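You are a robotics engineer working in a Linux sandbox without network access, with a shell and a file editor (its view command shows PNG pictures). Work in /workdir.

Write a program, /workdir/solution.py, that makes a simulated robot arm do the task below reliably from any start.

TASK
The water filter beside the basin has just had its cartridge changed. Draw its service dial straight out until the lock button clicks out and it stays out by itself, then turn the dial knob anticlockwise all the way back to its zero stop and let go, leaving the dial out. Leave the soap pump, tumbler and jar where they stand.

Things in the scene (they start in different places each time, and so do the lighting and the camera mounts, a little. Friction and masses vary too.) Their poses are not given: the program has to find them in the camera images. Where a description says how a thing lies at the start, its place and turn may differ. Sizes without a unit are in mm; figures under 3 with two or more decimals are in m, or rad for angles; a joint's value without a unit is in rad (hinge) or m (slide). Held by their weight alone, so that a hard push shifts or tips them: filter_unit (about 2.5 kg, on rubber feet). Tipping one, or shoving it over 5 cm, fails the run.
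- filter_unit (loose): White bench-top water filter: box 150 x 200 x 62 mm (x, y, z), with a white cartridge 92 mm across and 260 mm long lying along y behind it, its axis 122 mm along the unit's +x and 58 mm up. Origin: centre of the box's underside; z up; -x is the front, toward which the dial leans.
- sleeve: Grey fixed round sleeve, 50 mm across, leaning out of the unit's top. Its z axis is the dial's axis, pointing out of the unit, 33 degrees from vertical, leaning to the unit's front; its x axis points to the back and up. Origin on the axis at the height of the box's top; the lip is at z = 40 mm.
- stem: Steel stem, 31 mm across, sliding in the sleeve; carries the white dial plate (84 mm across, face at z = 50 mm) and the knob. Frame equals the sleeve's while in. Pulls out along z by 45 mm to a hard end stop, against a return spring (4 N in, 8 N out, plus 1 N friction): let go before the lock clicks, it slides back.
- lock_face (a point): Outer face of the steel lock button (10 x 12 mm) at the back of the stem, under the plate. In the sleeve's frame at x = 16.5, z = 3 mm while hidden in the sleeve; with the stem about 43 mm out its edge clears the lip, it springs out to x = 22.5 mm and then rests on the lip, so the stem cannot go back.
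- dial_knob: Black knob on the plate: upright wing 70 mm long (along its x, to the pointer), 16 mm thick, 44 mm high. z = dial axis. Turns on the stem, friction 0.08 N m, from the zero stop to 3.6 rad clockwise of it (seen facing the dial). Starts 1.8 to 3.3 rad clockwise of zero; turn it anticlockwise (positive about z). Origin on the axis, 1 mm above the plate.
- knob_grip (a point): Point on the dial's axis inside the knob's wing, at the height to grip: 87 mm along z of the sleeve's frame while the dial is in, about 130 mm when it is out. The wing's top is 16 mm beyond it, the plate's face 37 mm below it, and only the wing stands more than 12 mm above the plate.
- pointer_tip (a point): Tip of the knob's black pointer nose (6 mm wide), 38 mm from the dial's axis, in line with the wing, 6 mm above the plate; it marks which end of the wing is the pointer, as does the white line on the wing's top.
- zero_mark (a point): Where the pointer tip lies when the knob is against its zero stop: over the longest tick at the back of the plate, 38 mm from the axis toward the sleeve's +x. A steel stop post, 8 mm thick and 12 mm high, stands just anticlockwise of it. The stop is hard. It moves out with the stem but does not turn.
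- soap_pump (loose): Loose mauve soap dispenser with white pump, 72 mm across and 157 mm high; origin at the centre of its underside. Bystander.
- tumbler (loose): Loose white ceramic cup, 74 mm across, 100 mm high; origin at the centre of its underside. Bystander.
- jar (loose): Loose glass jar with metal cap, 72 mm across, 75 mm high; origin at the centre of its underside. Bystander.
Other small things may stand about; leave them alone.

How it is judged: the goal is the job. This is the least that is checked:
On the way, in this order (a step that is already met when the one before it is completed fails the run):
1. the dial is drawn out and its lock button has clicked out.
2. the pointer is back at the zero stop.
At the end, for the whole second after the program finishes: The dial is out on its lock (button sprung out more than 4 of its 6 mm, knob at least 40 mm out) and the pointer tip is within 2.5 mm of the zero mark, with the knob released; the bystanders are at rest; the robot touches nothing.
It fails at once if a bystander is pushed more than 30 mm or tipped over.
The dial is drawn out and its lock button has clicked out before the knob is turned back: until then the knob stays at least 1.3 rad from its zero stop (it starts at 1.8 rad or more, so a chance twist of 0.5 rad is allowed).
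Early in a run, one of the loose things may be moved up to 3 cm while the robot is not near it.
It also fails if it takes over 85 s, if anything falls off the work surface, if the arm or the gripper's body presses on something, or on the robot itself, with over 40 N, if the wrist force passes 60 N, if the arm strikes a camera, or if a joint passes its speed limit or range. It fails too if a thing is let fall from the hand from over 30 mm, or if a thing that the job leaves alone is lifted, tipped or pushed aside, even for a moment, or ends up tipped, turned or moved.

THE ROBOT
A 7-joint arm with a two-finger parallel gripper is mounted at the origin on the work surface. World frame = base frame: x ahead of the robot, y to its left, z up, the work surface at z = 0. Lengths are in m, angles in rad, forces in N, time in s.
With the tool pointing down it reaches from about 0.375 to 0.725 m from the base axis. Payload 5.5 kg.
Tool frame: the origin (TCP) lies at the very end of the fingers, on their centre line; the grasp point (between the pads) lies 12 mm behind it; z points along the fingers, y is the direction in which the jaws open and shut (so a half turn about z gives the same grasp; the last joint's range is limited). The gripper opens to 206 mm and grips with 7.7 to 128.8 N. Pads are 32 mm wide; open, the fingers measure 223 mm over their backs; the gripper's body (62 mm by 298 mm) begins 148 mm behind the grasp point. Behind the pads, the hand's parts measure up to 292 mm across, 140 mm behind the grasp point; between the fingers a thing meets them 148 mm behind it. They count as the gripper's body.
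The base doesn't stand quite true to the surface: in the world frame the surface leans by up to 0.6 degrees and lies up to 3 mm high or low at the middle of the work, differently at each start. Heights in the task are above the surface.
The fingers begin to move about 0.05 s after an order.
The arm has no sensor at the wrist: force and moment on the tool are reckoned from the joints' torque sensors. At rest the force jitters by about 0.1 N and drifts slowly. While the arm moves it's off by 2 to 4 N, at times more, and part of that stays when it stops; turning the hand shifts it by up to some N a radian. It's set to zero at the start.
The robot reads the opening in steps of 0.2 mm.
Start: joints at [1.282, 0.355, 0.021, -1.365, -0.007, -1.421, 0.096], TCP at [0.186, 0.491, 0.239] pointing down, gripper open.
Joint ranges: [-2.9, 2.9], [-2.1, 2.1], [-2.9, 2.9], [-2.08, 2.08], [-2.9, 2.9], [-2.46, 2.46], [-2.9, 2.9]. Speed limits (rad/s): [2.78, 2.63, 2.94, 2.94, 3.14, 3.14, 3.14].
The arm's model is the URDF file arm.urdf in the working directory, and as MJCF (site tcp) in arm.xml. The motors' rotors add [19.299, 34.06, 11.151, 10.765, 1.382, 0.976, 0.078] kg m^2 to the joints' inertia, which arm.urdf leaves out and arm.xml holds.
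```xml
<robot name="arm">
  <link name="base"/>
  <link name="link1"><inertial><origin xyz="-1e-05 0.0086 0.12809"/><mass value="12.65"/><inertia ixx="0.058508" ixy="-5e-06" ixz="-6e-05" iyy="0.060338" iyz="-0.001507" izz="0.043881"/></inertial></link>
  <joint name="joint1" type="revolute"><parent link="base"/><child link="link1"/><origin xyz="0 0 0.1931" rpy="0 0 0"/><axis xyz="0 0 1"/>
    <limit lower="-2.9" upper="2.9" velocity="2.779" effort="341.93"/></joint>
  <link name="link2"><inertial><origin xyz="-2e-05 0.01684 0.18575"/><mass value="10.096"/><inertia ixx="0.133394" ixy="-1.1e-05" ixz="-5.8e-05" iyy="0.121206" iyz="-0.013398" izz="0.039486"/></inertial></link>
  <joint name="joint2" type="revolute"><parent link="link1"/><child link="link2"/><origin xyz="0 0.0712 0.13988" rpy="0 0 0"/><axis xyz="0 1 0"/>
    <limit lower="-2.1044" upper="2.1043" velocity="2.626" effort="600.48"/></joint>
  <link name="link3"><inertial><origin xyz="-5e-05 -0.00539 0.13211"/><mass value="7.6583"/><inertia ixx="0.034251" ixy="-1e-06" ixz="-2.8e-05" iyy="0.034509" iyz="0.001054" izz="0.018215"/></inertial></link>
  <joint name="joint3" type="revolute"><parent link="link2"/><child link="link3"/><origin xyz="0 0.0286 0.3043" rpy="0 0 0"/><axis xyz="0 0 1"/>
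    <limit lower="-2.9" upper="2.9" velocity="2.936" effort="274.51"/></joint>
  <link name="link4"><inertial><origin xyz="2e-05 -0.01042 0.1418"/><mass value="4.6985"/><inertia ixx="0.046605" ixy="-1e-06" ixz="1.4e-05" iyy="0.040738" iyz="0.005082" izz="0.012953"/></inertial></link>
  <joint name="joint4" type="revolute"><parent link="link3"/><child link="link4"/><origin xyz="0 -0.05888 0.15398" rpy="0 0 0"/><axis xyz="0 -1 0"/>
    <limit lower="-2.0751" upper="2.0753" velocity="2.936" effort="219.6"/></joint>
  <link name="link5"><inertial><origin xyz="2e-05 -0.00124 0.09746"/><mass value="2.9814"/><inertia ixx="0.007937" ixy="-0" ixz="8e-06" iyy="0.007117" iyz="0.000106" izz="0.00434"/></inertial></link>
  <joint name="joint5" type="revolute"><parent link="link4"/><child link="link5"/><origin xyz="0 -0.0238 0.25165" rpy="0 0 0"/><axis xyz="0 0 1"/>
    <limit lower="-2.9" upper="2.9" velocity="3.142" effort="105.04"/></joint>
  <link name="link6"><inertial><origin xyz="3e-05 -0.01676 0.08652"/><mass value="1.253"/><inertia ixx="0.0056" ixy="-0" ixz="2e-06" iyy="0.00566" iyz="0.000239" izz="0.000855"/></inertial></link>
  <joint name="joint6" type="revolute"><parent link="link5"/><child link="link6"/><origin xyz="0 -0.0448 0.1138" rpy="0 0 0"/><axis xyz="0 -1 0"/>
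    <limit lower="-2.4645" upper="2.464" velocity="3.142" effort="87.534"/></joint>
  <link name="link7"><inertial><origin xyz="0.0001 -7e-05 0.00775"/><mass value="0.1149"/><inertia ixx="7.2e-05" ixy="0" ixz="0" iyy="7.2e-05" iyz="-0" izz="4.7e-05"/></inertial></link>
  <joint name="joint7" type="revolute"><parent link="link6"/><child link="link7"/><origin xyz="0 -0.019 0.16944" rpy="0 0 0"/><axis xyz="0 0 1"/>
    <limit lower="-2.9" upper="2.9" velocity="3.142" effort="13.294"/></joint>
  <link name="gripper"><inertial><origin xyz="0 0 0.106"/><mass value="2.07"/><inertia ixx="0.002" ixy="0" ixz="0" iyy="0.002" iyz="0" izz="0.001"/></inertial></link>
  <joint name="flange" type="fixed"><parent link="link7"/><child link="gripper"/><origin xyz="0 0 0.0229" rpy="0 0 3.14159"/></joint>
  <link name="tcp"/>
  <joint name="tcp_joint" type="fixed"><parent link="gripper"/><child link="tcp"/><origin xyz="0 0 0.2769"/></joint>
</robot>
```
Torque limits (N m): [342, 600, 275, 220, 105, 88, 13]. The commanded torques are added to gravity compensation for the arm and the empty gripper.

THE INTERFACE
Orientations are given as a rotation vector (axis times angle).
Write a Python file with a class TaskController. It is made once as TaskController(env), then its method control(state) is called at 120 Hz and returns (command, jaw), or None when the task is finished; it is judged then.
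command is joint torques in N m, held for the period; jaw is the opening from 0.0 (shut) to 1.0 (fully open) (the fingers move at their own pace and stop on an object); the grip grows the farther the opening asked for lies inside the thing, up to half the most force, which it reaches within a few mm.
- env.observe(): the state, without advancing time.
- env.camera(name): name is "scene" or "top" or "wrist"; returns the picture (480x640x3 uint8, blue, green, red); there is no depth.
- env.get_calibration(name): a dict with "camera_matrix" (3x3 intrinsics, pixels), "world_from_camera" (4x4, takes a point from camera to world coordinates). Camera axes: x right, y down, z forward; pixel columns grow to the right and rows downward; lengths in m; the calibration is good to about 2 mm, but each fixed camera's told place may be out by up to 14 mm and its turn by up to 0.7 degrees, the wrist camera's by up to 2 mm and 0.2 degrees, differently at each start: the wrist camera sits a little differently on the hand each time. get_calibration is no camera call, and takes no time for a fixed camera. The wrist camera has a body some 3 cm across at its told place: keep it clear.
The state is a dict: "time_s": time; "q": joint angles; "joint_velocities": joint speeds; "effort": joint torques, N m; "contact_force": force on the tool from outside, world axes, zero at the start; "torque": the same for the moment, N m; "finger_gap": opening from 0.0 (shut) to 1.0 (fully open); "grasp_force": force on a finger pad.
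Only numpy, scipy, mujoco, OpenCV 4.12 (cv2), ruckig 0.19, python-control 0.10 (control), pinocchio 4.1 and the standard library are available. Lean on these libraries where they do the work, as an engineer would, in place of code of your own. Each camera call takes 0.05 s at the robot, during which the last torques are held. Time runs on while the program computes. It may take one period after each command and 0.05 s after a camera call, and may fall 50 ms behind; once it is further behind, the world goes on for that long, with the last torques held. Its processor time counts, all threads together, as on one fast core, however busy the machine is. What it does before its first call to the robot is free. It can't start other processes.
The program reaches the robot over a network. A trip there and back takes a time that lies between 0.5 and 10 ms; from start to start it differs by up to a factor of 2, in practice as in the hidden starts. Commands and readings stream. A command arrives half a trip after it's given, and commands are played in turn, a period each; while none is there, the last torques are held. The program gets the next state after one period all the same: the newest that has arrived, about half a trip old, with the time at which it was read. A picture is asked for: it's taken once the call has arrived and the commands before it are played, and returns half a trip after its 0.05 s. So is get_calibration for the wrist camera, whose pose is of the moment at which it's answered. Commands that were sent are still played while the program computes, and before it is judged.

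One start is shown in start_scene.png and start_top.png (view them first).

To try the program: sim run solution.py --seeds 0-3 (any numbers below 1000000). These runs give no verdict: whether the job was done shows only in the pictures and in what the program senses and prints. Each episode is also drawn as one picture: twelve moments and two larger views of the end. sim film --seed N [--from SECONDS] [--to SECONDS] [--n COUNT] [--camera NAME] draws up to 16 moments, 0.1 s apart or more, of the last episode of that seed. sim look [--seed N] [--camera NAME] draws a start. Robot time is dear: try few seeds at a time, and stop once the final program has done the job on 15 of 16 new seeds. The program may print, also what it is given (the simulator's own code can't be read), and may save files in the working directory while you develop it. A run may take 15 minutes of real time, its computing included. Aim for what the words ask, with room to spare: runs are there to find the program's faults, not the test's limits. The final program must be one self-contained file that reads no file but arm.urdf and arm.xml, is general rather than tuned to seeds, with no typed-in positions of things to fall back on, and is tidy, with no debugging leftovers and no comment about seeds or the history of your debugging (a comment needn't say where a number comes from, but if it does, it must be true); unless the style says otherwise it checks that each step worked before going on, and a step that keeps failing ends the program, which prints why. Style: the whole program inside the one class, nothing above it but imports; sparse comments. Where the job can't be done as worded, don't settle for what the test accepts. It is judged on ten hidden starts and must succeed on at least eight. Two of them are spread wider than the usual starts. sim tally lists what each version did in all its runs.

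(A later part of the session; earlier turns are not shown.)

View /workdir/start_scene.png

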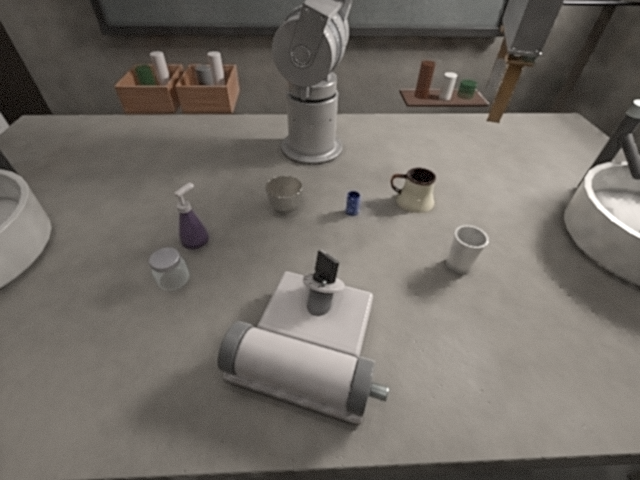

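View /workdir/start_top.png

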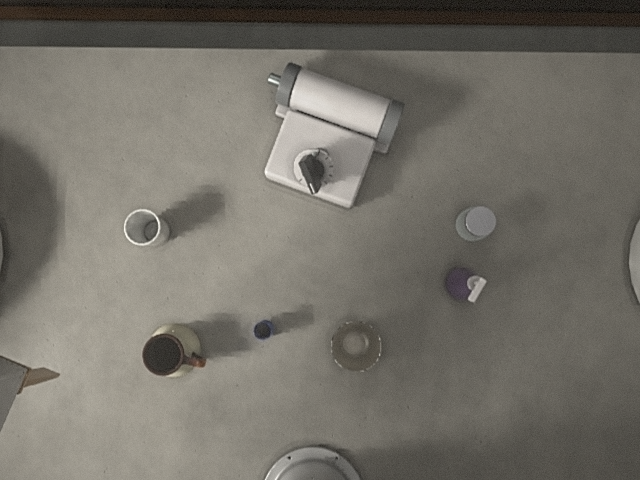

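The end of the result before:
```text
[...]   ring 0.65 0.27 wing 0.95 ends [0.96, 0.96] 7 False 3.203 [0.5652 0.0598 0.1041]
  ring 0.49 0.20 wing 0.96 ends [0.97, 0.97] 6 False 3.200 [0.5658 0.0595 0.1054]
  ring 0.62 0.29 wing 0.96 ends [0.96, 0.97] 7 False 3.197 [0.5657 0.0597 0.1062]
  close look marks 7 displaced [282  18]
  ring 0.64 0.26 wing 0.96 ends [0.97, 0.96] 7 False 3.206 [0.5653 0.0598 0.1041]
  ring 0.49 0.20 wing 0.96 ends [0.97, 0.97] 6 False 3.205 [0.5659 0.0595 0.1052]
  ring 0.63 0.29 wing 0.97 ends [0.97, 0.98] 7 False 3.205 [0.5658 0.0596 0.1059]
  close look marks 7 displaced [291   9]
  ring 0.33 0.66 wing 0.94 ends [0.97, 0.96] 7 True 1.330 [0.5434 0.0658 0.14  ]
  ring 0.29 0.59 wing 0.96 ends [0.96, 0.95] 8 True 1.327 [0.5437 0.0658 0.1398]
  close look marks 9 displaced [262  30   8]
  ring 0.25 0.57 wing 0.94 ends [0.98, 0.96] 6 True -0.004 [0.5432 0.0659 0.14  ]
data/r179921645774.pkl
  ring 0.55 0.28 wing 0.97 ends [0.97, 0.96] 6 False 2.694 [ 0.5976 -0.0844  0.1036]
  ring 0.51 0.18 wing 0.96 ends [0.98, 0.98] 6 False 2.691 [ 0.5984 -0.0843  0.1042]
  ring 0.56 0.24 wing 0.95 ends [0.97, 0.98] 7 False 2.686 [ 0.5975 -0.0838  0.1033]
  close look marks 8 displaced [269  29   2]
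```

```bash
cd /workdir; sim run solution.py --seeds 102; sim run solution.py --seeds 200-203
```

```text
seed 102: ran (24.77 s, 1.48 s of it while the program computed)
  peaks (forces smoothed over 0.04 s; joint_speed as a share of its limit): {'wrist_N': 12.76, 'joint_speed': 0.64}
  printed:
    Done: the dial stays out, pointer +0.000 rad from zero.
seed 102 drawn, picture: /workdir/pics/film_15_102.png
1 run
seed 200: ran (24.35 s, 1.44 s of it while the program computed)
  peaks (forces smoothed over 0.04 s; joint_speed as a share of its limit): {'wrist_N': 13.81, 'joint_speed': 0.64}
  printed:
    Done: the dial stays out, pointer -0.010 rad from zero.
seed 201: ran (27.28 s, 1.88 s of it while the program computed)
  peaks (forces smoothed over 0.04 s; joint_speed as a share of its limit): {'wrist_N': 14.72, 'joint_speed': 0.64}
  printed:
    Not done yet: the wrist pictures disagree about where the dial is
    Done: the dial stays out, pointer -0.000 rad from zero.
seed 202: ran (24.26 s, 1.32 s of it while the program computed)
  peaks (forces smoothed over 0.04 s; joint_speed as a share of its limit): {'wrist_N': 14.3, 'joint_speed': 0.64}
  printed:
    Done: the dial stays out, pointer -0.003 rad from zero.
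seed 203: ran (23.57 s, 1.33 s of it while the program computed)
  peaks (forces smoothed over 0.04 s; joint_speed as a share of its limit): {'wrist_N': 15.06, 'joint_speed': 0.64}
  printed:
    Done: the dial stays out, pointer -0.017 rad from zero.
seed 200 drawn, picture: /workdir/pics/film_19_200.png
seed 201 drawn, picture: /workdir/pics/film_19_201.png
seed 202 drawn, picture: /workdir/pics/film_19_202.png
seed 203 drawn, picture: /workdir/pics/film_19_203.png
4 run
```

```bash
cd /workdir; sim run solution.py --seeds 204-209 | grep -v drawn
```

View /workdir/pics/film_19_201.png

```text
seed 204: ran (23.62 s, 1.27 s of it while the program computed)
  peaks (forces smoothed over 0.04 s; joint_speed as a share of its limit): {'wrist_N': 14.94, 'joint_speed': 0.64}
  printed:
    Done: the dial stays out, pointer +0.004 rad from zero.
seed 205: ran (23.88 s, 1.26 s of it while the program computed)
  peaks (forces smoothed over 0.04 s; joint_speed as a share of its limit): {'wrist_N': 14.71, 'joint_speed': 0.64}
  printed:
    Done: the dial stays out, pointer -0.007 rad from zero.
seed 206: ran (24.12 s, 1.25 s of it while the program computed)
  peaks (forces smoothed over 0.04 s; joint_speed as a share of its limit): {'wrist_N': 14.41, 'joint_speed': 0.64}
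  printed:
    Done: the dial stays out, pointer -0.009 rad from zero.
seed 207: ran (24.16 s, 1.52 s of it while the program computed)
  peaks (forces smoothed over 0.04 s; joint_speed as a share of its limit): {'wrist_N': 16.02, 'joint_speed': 0.64}
  printed:
    Done: the dial stays out, pointer -0.003 rad from zero.
seed 208: ran (23.67 s, 1.15 s of it while the program computed)
  peaks (forces smoothed over 0.04 s; joint_speed as a share of its limit): {'wrist_N': 12.66, 'joint_speed': 0.64}
  printed:
    Done: the dial stays out, pointer +0.003 rad from zero.
seed 209: ran (23.89 s, 1.29 s of it while the program computed)
  peaks (forces smoothed over 0.04 s; joint_speed as a share of its limit): {'wrist_N': 15.26, 'joint_speed': 0.64}
  printed:
    Done: the dial stays out, pointer -0.014 rad from zero.
6 run
```

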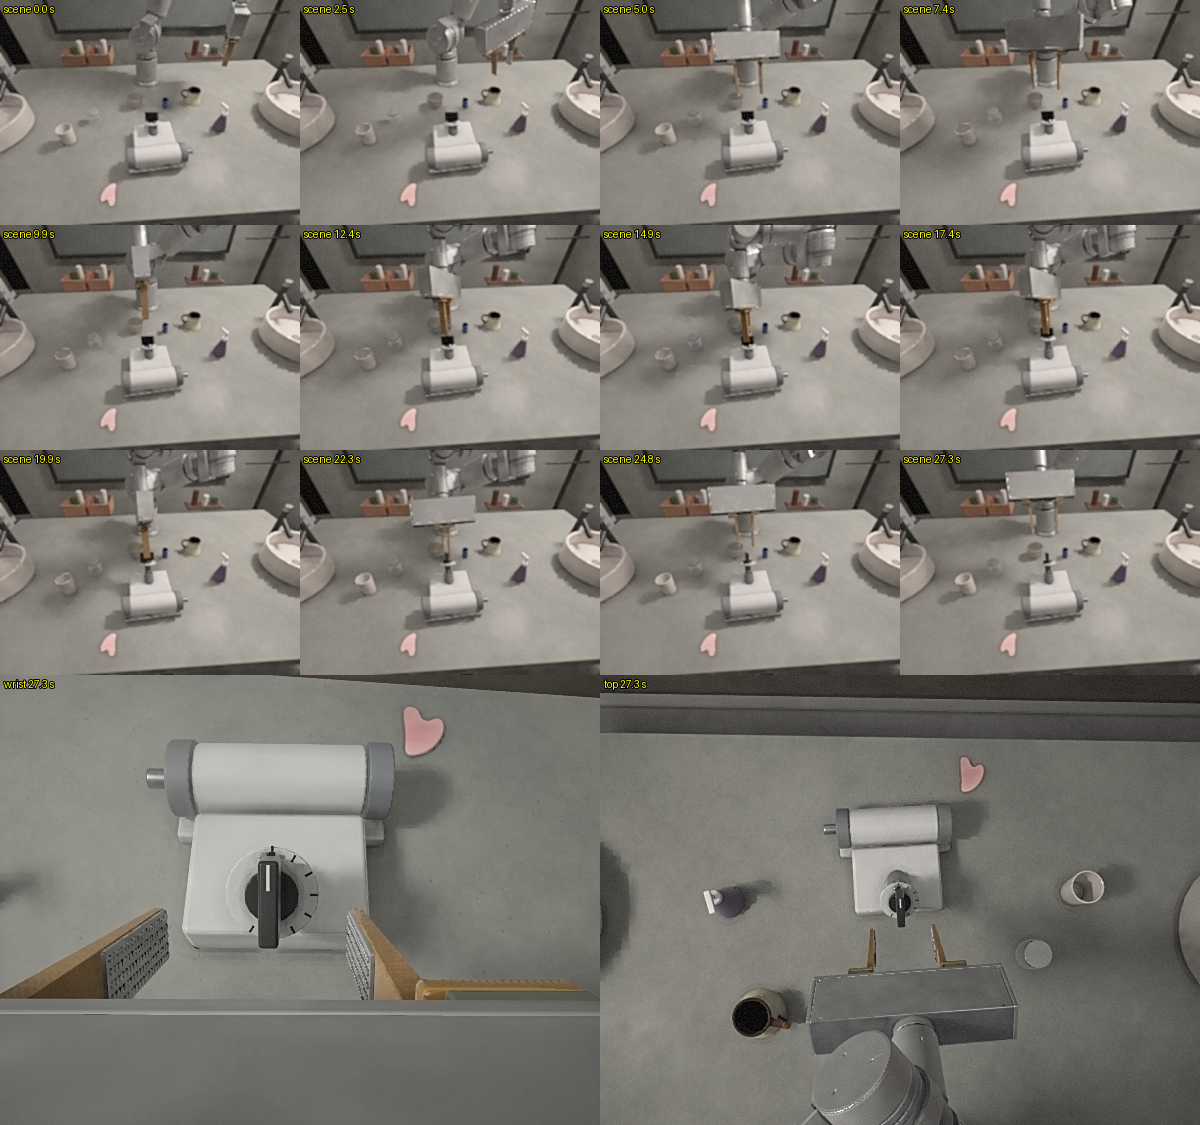

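```bash
cd /workdir; sim run solution.py --seeds 210-215 | grep -v drawn; sim tally; python - <<'E'
import glob,cv2,numpy as np
O=[]
for s in range(200,216):
    im=cv2.imread(glob.glob(f'pics/film_*_{s}.png')[0])
    t=np.hstack([im[800:1025,160:385],cv2.resize(im[0:225,0:300],(300,225)),im[450:675,900:1200]]); cv2.putText(t,str(s),(3,18),0,.6,(0,255,255),2); O.append(t)
cv2.imwrite('m.png',np.vstack([np.hstack(O[i:i+2]) for i in range(0,16,2)]))
E
sed -n '335,$p' solution.py
```

View /workdir/m.png

```text
seed 210: ran (24.64 s, 1.59 s of it while the program computed)
  peaks (forces smoothed over 0.04 s; joint_speed as a share of its limit): {'wrist_N': 12.52, 'joint_speed': 0.64}
  printed:
    Done: the dial stays out, pointer -0.016 rad from zero.
seed 211: ran (26.6 s, 1.71 s of it while the program computed)
  peaks (forces smoothed over 0.04 s; joint_speed as a share of its limit): {'wrist_N': 13.84, 'joint_speed': 0.64}
  printed:
    Not done yet: the wing's white line is not in the wrist picture
    Done: the dial stays out, pointer +0.005 rad from zero.
seed 212: ran (25.02 s, 1.68 s of it while the program computed)
  peaks (forces smoothed over 0.04 s; joint_speed as a share of its limit): {'wrist_N': 15.39, 'joint_speed': 0.64}
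  printed:
    Done: the dial stays out, pointer -0.022 rad from zero.
seed 213: ran (24.49 s, 1.48 s of it while the program computed)
  peaks (forces smoothed over 0.04 s; joint_speed as a share of its limit): {'wrist_N': 15.32, 'joint_speed': 0.64}
  printed:
    Done: the dial stays out, pointer -0.007 rad from zero.
seed 214: ran (23.96 s, 1.19 s of it while the program computed)
  peaks (forces smoothed over 0.04 s; joint_speed as a share of its limit): {'wrist_N': 15.89, 'joint_speed': 0.64}
  printed:
    Done: the dial stays out, pointer +0.000 rad from zero.
seed 215: ran (24.7 s, 1.23 s of it while the program computed)
  peaks (forces smoothed over 0.04 s; joint_speed as a share of its limit): {'wrist_N': 14.43, 'joint_speed': 0.64}
  printed:
    Done: the dial stays out, pointer -0.010 rad from zero.
6 run
version 1, dev/probe.py: 1 runs, on seeds 0; peak wrist force 0 N, highest fall 0 mm, largest shift of a thing to be left alone 0 mm
version 2, dev/collect.py: 2 runs, on seeds 1-2; peak wrist force 5 N, highest fall 0 mm, largest shift of a thing to be left alone 0 mm
version 3, dev/dbg.py: 1 runs, on seeds 1; peak wrist force 13 N, highest fall 0 mm, largest shift of a thing to be left alone 0 mm
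version 4, dev/dbg.py: 1 runs, on seeds 36; peak wrist force 15 N, highest fall 0 mm, largest shift of a thing to be left alone 0 mm
version 5, dev/dbg.py: 3 runs, on seeds 12,18,32; peak wrist force 14 N, highest fall 0 mm, largest shift of a thing to be left alone 0 mm
version 6, dev/flt.py: 1 runs, on seeds 12; peak wrist force 15 N, highest fall 0 mm, largest shift of a thing to be left alone 0 mm
version 7, solution.py: 4 runs, on seeds 100-103; peak wrist force 15 N, highest fall 0 mm, largest shift of a thing to be left alone 0 mm
version 8, dev/dbg.py: 1 runs, on seeds 102; peak wrist force 3 N, highest fall 0 mm, largest shift of a thing to be left alone 0 mm
version 9, solution.py as it stands: 17 runs, on seeds 102,200-215; peak wrist force 16 N, highest fall 0 mm, largest shift of a thing to be left alone 0 mm
        yield from self.rest()
        _, (q,) = self.least_tilt(lambda t: [self.on_axis(self.GRIP_HEIGHT, t, distance)], tilt, 0.6)
        self.gap = self.LOOK_GAP
        yield from self.move_joints(self.twisted(q, twist))

    def follow(self, comply=False):
        """One period on the dial's axis; when complying, the axis gives way to sideways force."""
        if comply:
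            side = self.load()[:2]
            side = np.clip(side - np.clip(side, -2.5, 2.5), -10, 10)
            self.plate = self.plate @ self.frame(*(0.0004 * self.DT * side))
        self.arm_q, _ = self.refine_arm(self.on_axis(self.height, self.tilt), self.arm_q, 2)
        yield from self.command(self.twisted(self.arm_q, self.twist))

    def slide(self, height, speed, comply=False, stop=lambda: False):
        for (self.height,) in self.profile([self.height], [height], [speed], [0.3]):
            yield from self.follow(comply)
            if stop():
                return True
        return False

    def spin(self, twist, speed, stop):
        for (self.twist,) in self.profile([self.twist], [twist], [speed], [2.0]):
            yield from self.follow()
            if stop():
                return True
        return False

    def servo(self):
        if self.resting:
            self.integral[:] = 0
            return np.zeros(7)
        q, velocity = np.asarray(self.state["q"]), np.asarray(self.state["joint_velocities"])
        error = self.q_ref - self.LAG * self.v_ref - q
        slip = self.v_ref - self.LAG * self.a_ref - velocity
        model, data = self.model, self.data
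        gravity, dynamics = np.zeros(7), np.zeros(7)
        data.qpos[:], data.qvel[:] = q, 0
        mujoco.mj_forward(model, data)
        mujoco.mj_rne(model, data, 0, gravity)
        data.qvel[:] = self.v_ref
        mujoco.mj_forward(model, data)
        mujoco.mj_rne(model, data, 0, dynamics)
        inertial = np.zeros(7)
        mujoco.mj_mulM(model, data, inertial, self.a_ref + 600 * error + 38 * slip)
        bound = 0.1 * self.DRY_FRICTION
        self.integral = np.clip(self.integral + 500 * self.DRY_FRICTION * error * self.DT, -bound, bound)
        friction = 0.95 * self.DRY_FRICTION * np.clip((self.v_ref + 10 * error) / 0.003, -1, 1)
        return inertial + dynamics - gravity + friction + self.VISCOUS_FRICTION * self.v_ref + self.integral

    # Vision

    def picture(self, name):
        gray = cv2.cvtColor(self.env.camera(name), cv2.COLOR_BGR2GRAY).astype(np.float32)
        calibration = self.env.get_calibration(name)
        return {"gray": gray, "K": np.array(calibration["camera_matrix"]),
                "camera": np.array(calibration["world_from_camera"])}

    def corrected(self, view, mount):
        """Intrinsics and pose of the wrist camera; mount holds its shift, turn and focal length error."""
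        zoom = np.diag([1 + mount[6], 1 + mount[6], 1])
        return view["K"] @ zoom, view["camera"] @ self.frame(*mount[:3], mount[3:6])

    @staticmethod
    def project(points, intrinsics, camera):
        local = (points - camera[:3, 3]) @ camera[:3, :3]
        return local[..., :2] / local[..., 2:] * np.diag(intrinsics)[:2] + intrinsics[:2, 2]

    @staticmethod
    def outline():
        """Points and tangents on the edges of the box and the cartridge, in the unit's frame."""
        edges = [((x, y, 60), (0, 1, 0)) for x in (-73, 76, 168) for y in np.linspace(-85, 85, 10)]
        edges += [((x, y, 60), (1, 0, 0)) for y in (-98, 98) for x in np.linspace(-60, 60, 10)]
        edges += [((122 + 46 * np.sin(a), y, 58 + 46 * np.cos(a)), (np.cos(a), 0, -np.sin(a)))
                  for y in (-130, -102, 102, 130) for a in np.linspace(-1, 1, 6)]
        points, tangents = np.array(edges).transpose(1, 0, 2)
        return points / 1000, tangents

    def search_outline(self, view):
        """Tries the unit's outline around every spot dark enough to be the knob."""
        def sample(image, points):
            pixels = np.rint(self.project(points, view["K"], view["camera"])).astype(int)
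            return image[np.clip(pixels[..., 1], 0, image.shape[0] - 1), np.clip(pixels[..., 0], 0, image.shape[1] - 1)]

        image = np.log(cv2.GaussianBlur(view["gray"], (0, 0), 1.5) + 10)
        gradient = np.dstack([cv2.Sobel(image, -1, 1, 0), cv2.Sobel(image, -1, 0, 1)]) / 8
        darkness = cv2.morphologyEx(image, cv2.MORPH_BLACKHAT, np.ones((35, 35), np.uint8))
        spots = np.mgrid[0.3:0.92:0.005, -0.6:0.6:0.005, 0:1].reshape(3, -1).T
        contrast = sample(darkness, spots + (0, 0, 0.12))
        spots = spots[np.argsort(-contrast)[:1200]]
        points, tangents = self.outline()
        knob_to_origin = np.array([0.045, 0, 0])
        best = 0.0
        for yaw in np.arange(-1.5, 1.5, 0.06):
            rotation = Rotation.from_euler("z", yaw).as_matrix()
            along = tangents @ rotation.T @ view["camera"][:3, :2]
            along /= np.linalg.norm(along, axis=1, keepdims=True)
            found = sample(gradient, spots[:, None] + (points + knob_to_origin) @ rotation.T)
            across = np.abs(found[..., 0] * along[:, 1] - found[..., 1] * along[:, 0])
            scores = np.minimum(across - np.abs((found * along).sum(-1)), 0.05).mean(1)
            if scores.max() > best:
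                best = scores.max()
                unit = self.frame(*(spots[scores.argmax()] + rotation @ knob_to_origin), rotvec=(0, 0, yaw))
                self.plate = unit @ self.frame(*self.SLEEVE, rotvec=(0, -self.LEAN, 0)) @ self.frame(z=self.PLATE_Z)
        return best > 0.015

    def make_templates(self):
        def draw(half_x, half_y, shade):
            nx, ny = round(half_x / self.PIXEL), round(half_y / self.PIXEL)
            y, x = np.mgrid[-4 * ny - 8:4 * ny + 9, -4 * nx - 8:4 * nx + 9] * self.PIXEL / 4
            return cv2.GaussianBlur(shade(x, y).astype(np.float32), (0, 0), 4)[8:-8:4, 8:-8:4].copy()

        def bar(x, y, length, width):
            return (np.abs(x) < length / 2) & (np.abs(y) < width / 2)

        def ring(x, y):
            return sum(bar(x * np.cos(a) - y * np.sin(a) - radius, x * np.sin(a) + y * np.cos(a), length, 0.002)
                       for a, radius, length in self.ticks)

        def line(x, y):
            return bar(x - 0.0225, y, 0.021, 0.003)

        self.ticks = [(0.0, 0.038, 0.012)] + [(k * np.pi / 6, 0.038, 0.007) for k in range(1, 8)]
        self.line_marks = (0.015, 0.028)
        self.ring_template = draw(0.046, 0.046, ring)
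        self.tick_templates = [draw(length / 2 + 0.002, 0.003, lambda x, y: bar(x, y, length, 0.002))
                               for _, _, length in self.ticks]
        self.wing_template = draw(0.033, 0.005, line)
        self.end_templates = [draw(0.006, 0.004, lambda x, y: line(x + radius, y)) for radius in self.line_marks]

    def match(self, view, image, plane, template, reach):
        """Seeks a template around the origin of a plane; returns the score and the plane moved onto it."""
        margin = round(reach / self.PIXEL)
        size = np.array(template.shape[::-1]) + 2 * margin
        corner = -(size - 1) / 2 * self.PIXEL
        intrinsics, camera = self.corrected(view, self.mount)
        local = np.linalg.solve(camera, plane @ self.frame(*corner))
        homography = intrinsics @ local[:3, [0, 1, 3]] * (self.PIXEL, self.PIXEL, 1)
        patch = cv2.warpPerspective(image, homography, tuple(size), flags=cv2.INTER_CUBIC | cv2.WARP_INVERSE_MAP)
        scores = cv2.matchTemplate(patch, template, cv2.TM_CCOEFF_NORMED)
        _, score, _, (column, row) = cv2.minMaxLoc(scores)
        if not (0 < column < 2 * margin and 0 < row < 2 * margin):
            return 0.0, plane
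        peak = np.array([column, row], float) - margin
        for axis, (a, b, c) in enumerate((scores[row, column - 1:column + 2], scores[row - 1:row + 2, column])):
            peak[axis] += (c - a) / (2 * (2 * b - a - c) + 1e-9)
        return score, plane @ self.frame(*(peak * self.PIXEL))

    def wrist_picture(self):
        """Adds maps of thin dark and thin bright strokes, which shadows hardly change."""
        view = self.picture("wrist")
        shade = np.log(view["gray"] + 10)
        for name, operation, size in (("dark", cv2.MORPH_BLACKHAT, 7), ("bright", cv2.MORPH_TOPHAT, 11)):
            view[name] = cv2.morphologyEx(shade, operation, cv2.getStructuringElement(cv2.MORPH_ELLIPSE, (size, size)))
        return view

    def turned(self, plane, clockwise, rise=0.0):
        return plane @ self.frame(z=rise, rotvec=(0, 0, -clockwise))

    def find_marks(self, view, plate, wing):
        """The plate's ticks and the ends of the wing's white line, each as x, y in its plane and its pixel."""
        camera = self.corrected(view, self.mount)
        ticks, line = [], []
        for (a, radius, _), template in zip(self.ticks, self.tick_templates):
            score, found = self.match(view, view["dark"], self.turned(plate, a) @ self.frame(radius), template, 0.0025)
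            if score > 0.75:
                ticks.append((radius * np.cos(a), -radius * np.sin(a), *self.project(found[:3, 3], *camera)))
        for radius, template in zip(self.line_marks, self.end_templates):
            score, found = self.match(view, view["bright"], wing @ self.frame(radius), template, 0.003)
            if score > 0.75:
                line.append((radius, 0.0, *self.project(found[:3, 3], *camera)))
        return np.reshape(ticks, (-1, 4)), np.reshape(line, (-1, 4))

    def dial_in_place(self, view):
        ticks, line = self.find_marks(view, self.plate, self.turned(self.plate, self.angle, self.WING_TOP))
        return len(ticks) + len(line) >= 4

    def look(self, slack=0.15):
        """Finds the dial, in or out; the slack is the shift in pixels that the fit may grant the whole picture."""
        def best(results):
            return max(results, key=lambda result: result[0])

        yield from self.rest()
        view = self.wrist_picture()
        rises = {out: self.LOCKED * (int(out) - int(self.out)) for out in (False, True)}
        _, plate, out = best((*self.match(view, view["dark"], self.turned(self.plate, a, rise), self.ring_template, 0.085), out)
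                             for out, rise in rises.items() for a in np.linspace(-0.12, 0.12, 9))
        _, wing, angle = best((*self.match(view, view["bright"], self.turned(plate, a, self.WING_TOP), self.wing_template, 0.003), a)
                              for a in np.arange(-0.3, 3.9, 0.03))
        ticks, line = self.find_marks(view, plate, wing)
        if len(ticks) < 3:
            raise self.Failure("the dial's ticks are not in the wrist picture")
        self.plate, self.out = plate, out
        if len(line) == 2:
            self.angle = angle
        else:
            line = line[:0]
        return view | {"ticks": ticks, "line": line, "slack": slack}

    def fit(self, views):
        """Fits the plate's pose and the knob's angle to the marks; returns the camera mount's error."""
        if not any(len(view["line"]) for view in views):
            raise self.Failure("the wing's white line is not in the wrist picture")
        level = self.SLEEVE[2] + (self.PLATE_Z + self.LOCKED * self.out) * np.cos(self.LEAN)

        def plate_pose(x):
            return self.frame(*x[:3], (x[3], x[4], 0)) @ self.frame(rotvec=(0, 0, x[5])) @ self.frame(rotvec=(0, -self.LEAN, 0))

        def misses(x):
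            plate = plate_pose(x)
            wing = plate @ self.frame(z=self.WING_TOP, rotvec=(0, 0, -x[6]))
            result = []
            for view, shift in zip(views, x[14:].reshape(-1, 2)):
                camera = self.corrected(view, x[7:14])
                for plane, marks in ((plate, view["ticks"]), (wing, view["line"])):
                    points = marks[:, :2] @ plane[:3, :2].T + plane[:3, 3]
                    result.append(self.project(points, *camera) + shift * view["slack"] - marks[:, 2:])
            return np.vstack(result)

        def residuals(x):
            miss = misses(x).ravel() / 0.25
            return np.r_[miss / (1 + miss ** 2) ** 0.25, (x[2] - level) / 0.003, x[3:5] / 0.005,
                         (x[7:14] - self.mount) / self.mount_spread, x[14:]]

        yaw = np.arctan2(-self.plate[0, 1], self.plate[1, 1])
        guess = np.r_[self.plate[:3, 3], 0, 0, yaw, self.angle, self.mount, np.zeros(2 * len(views))]
        x = least_squares(residuals, guess, x_scale="jac", ftol=1e-5, max_nfev=30).x
        if np.percentile(np.linalg.norm(misses(x), axis=1), 80) > 1.0 or np.abs(x[14:]).max() > 4:
            raise self.Failure("the wrist pictures disagree about where the dial is")
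        self.plate, self.angle = plate_pose(x), x[6]
        return x[7:14]
```

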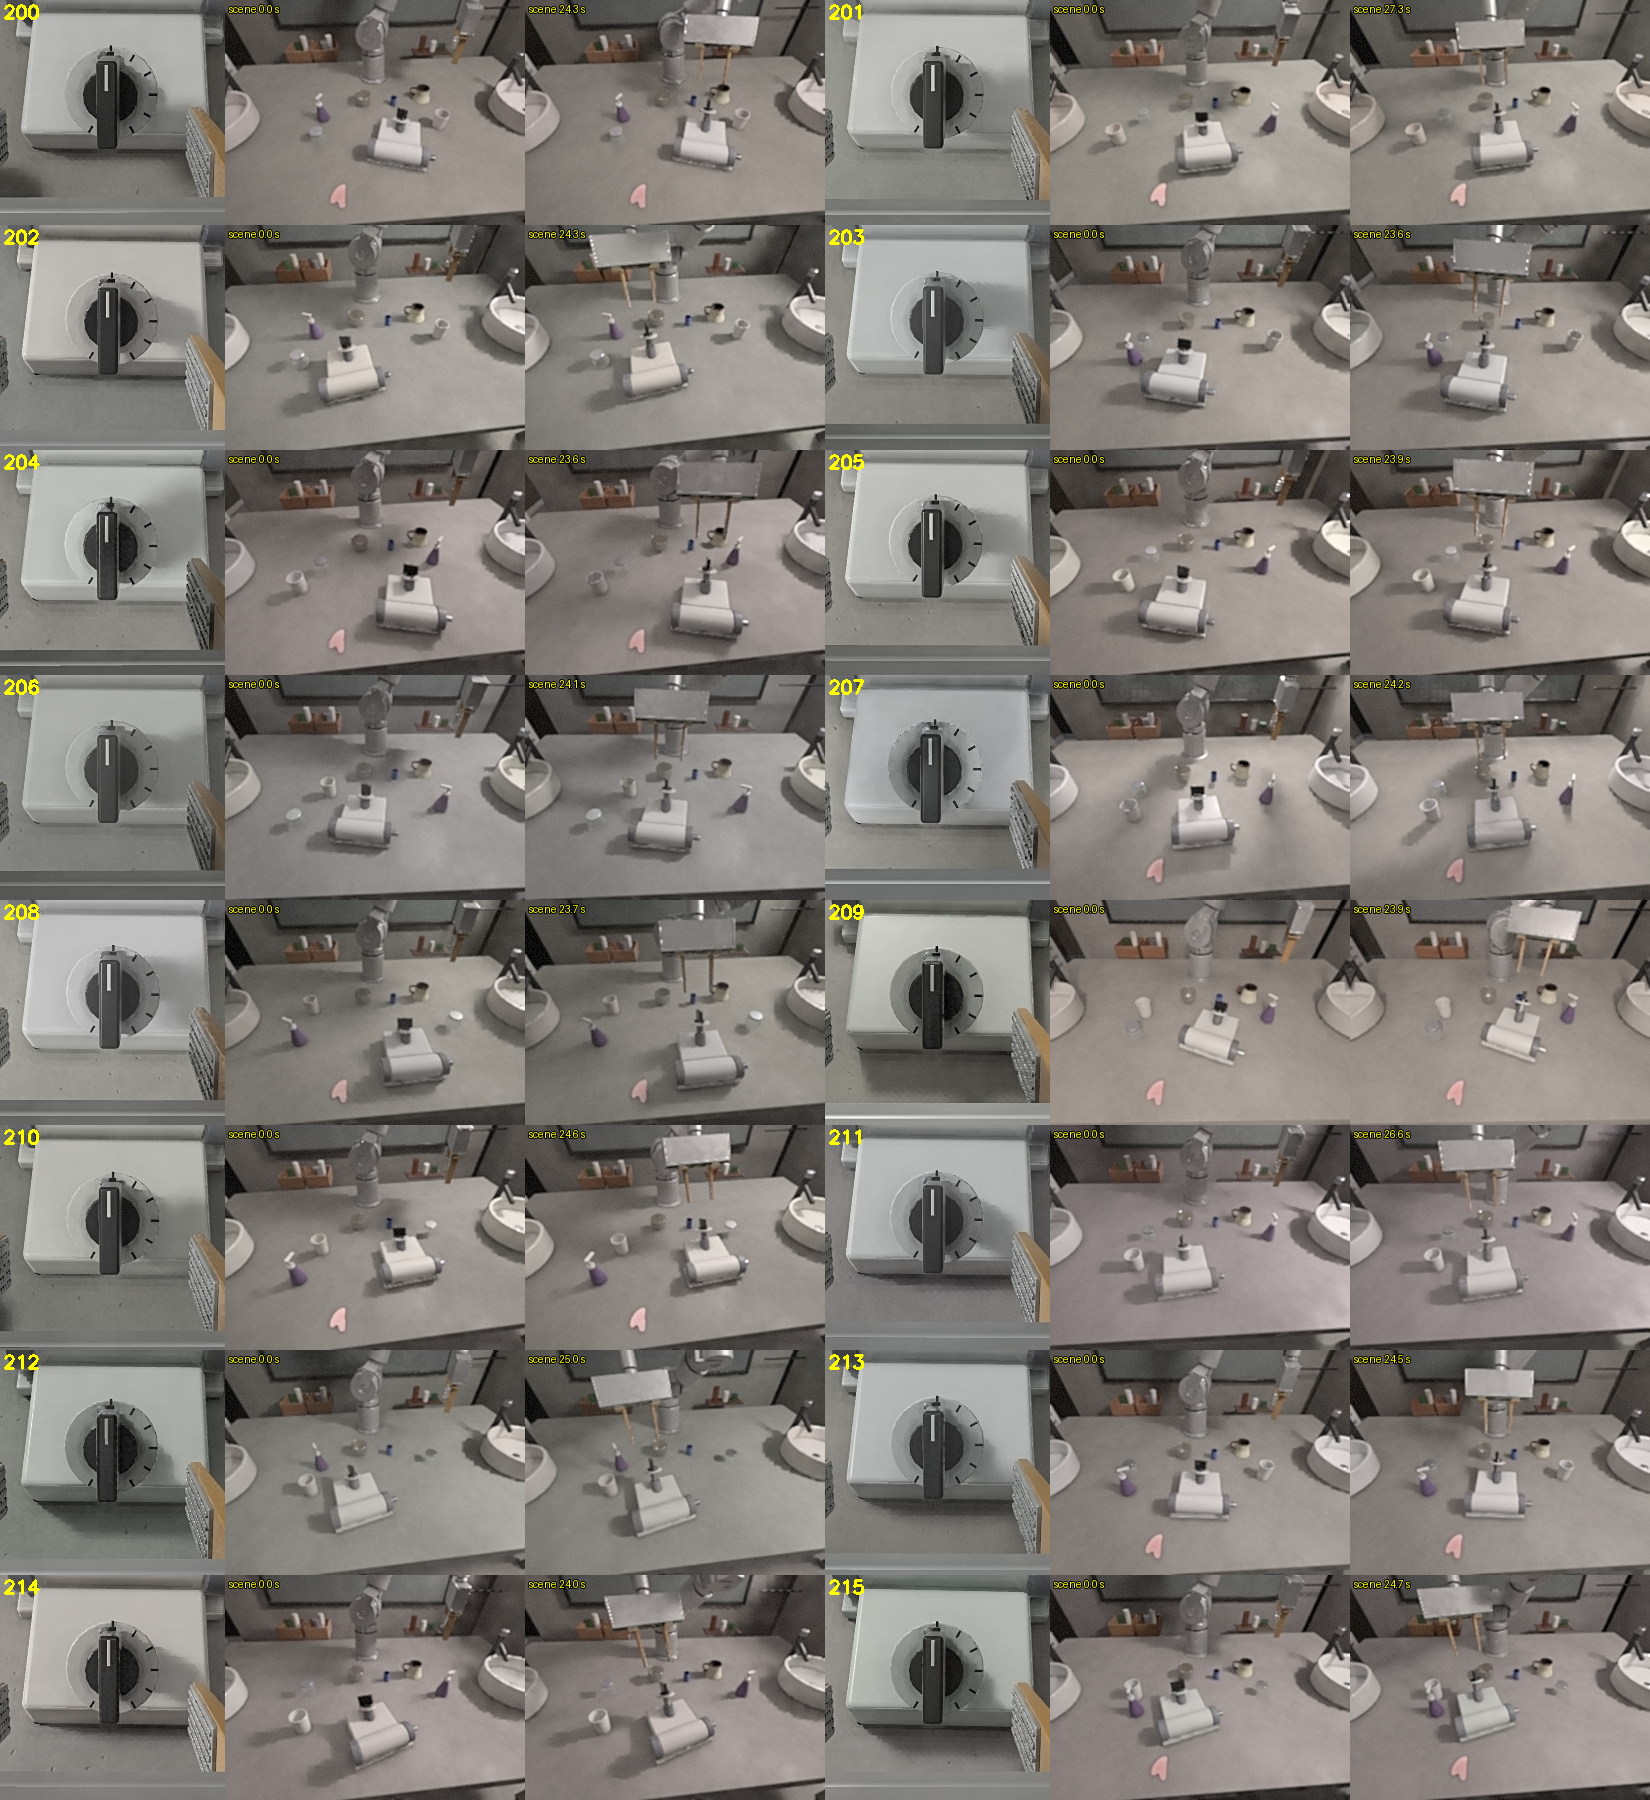

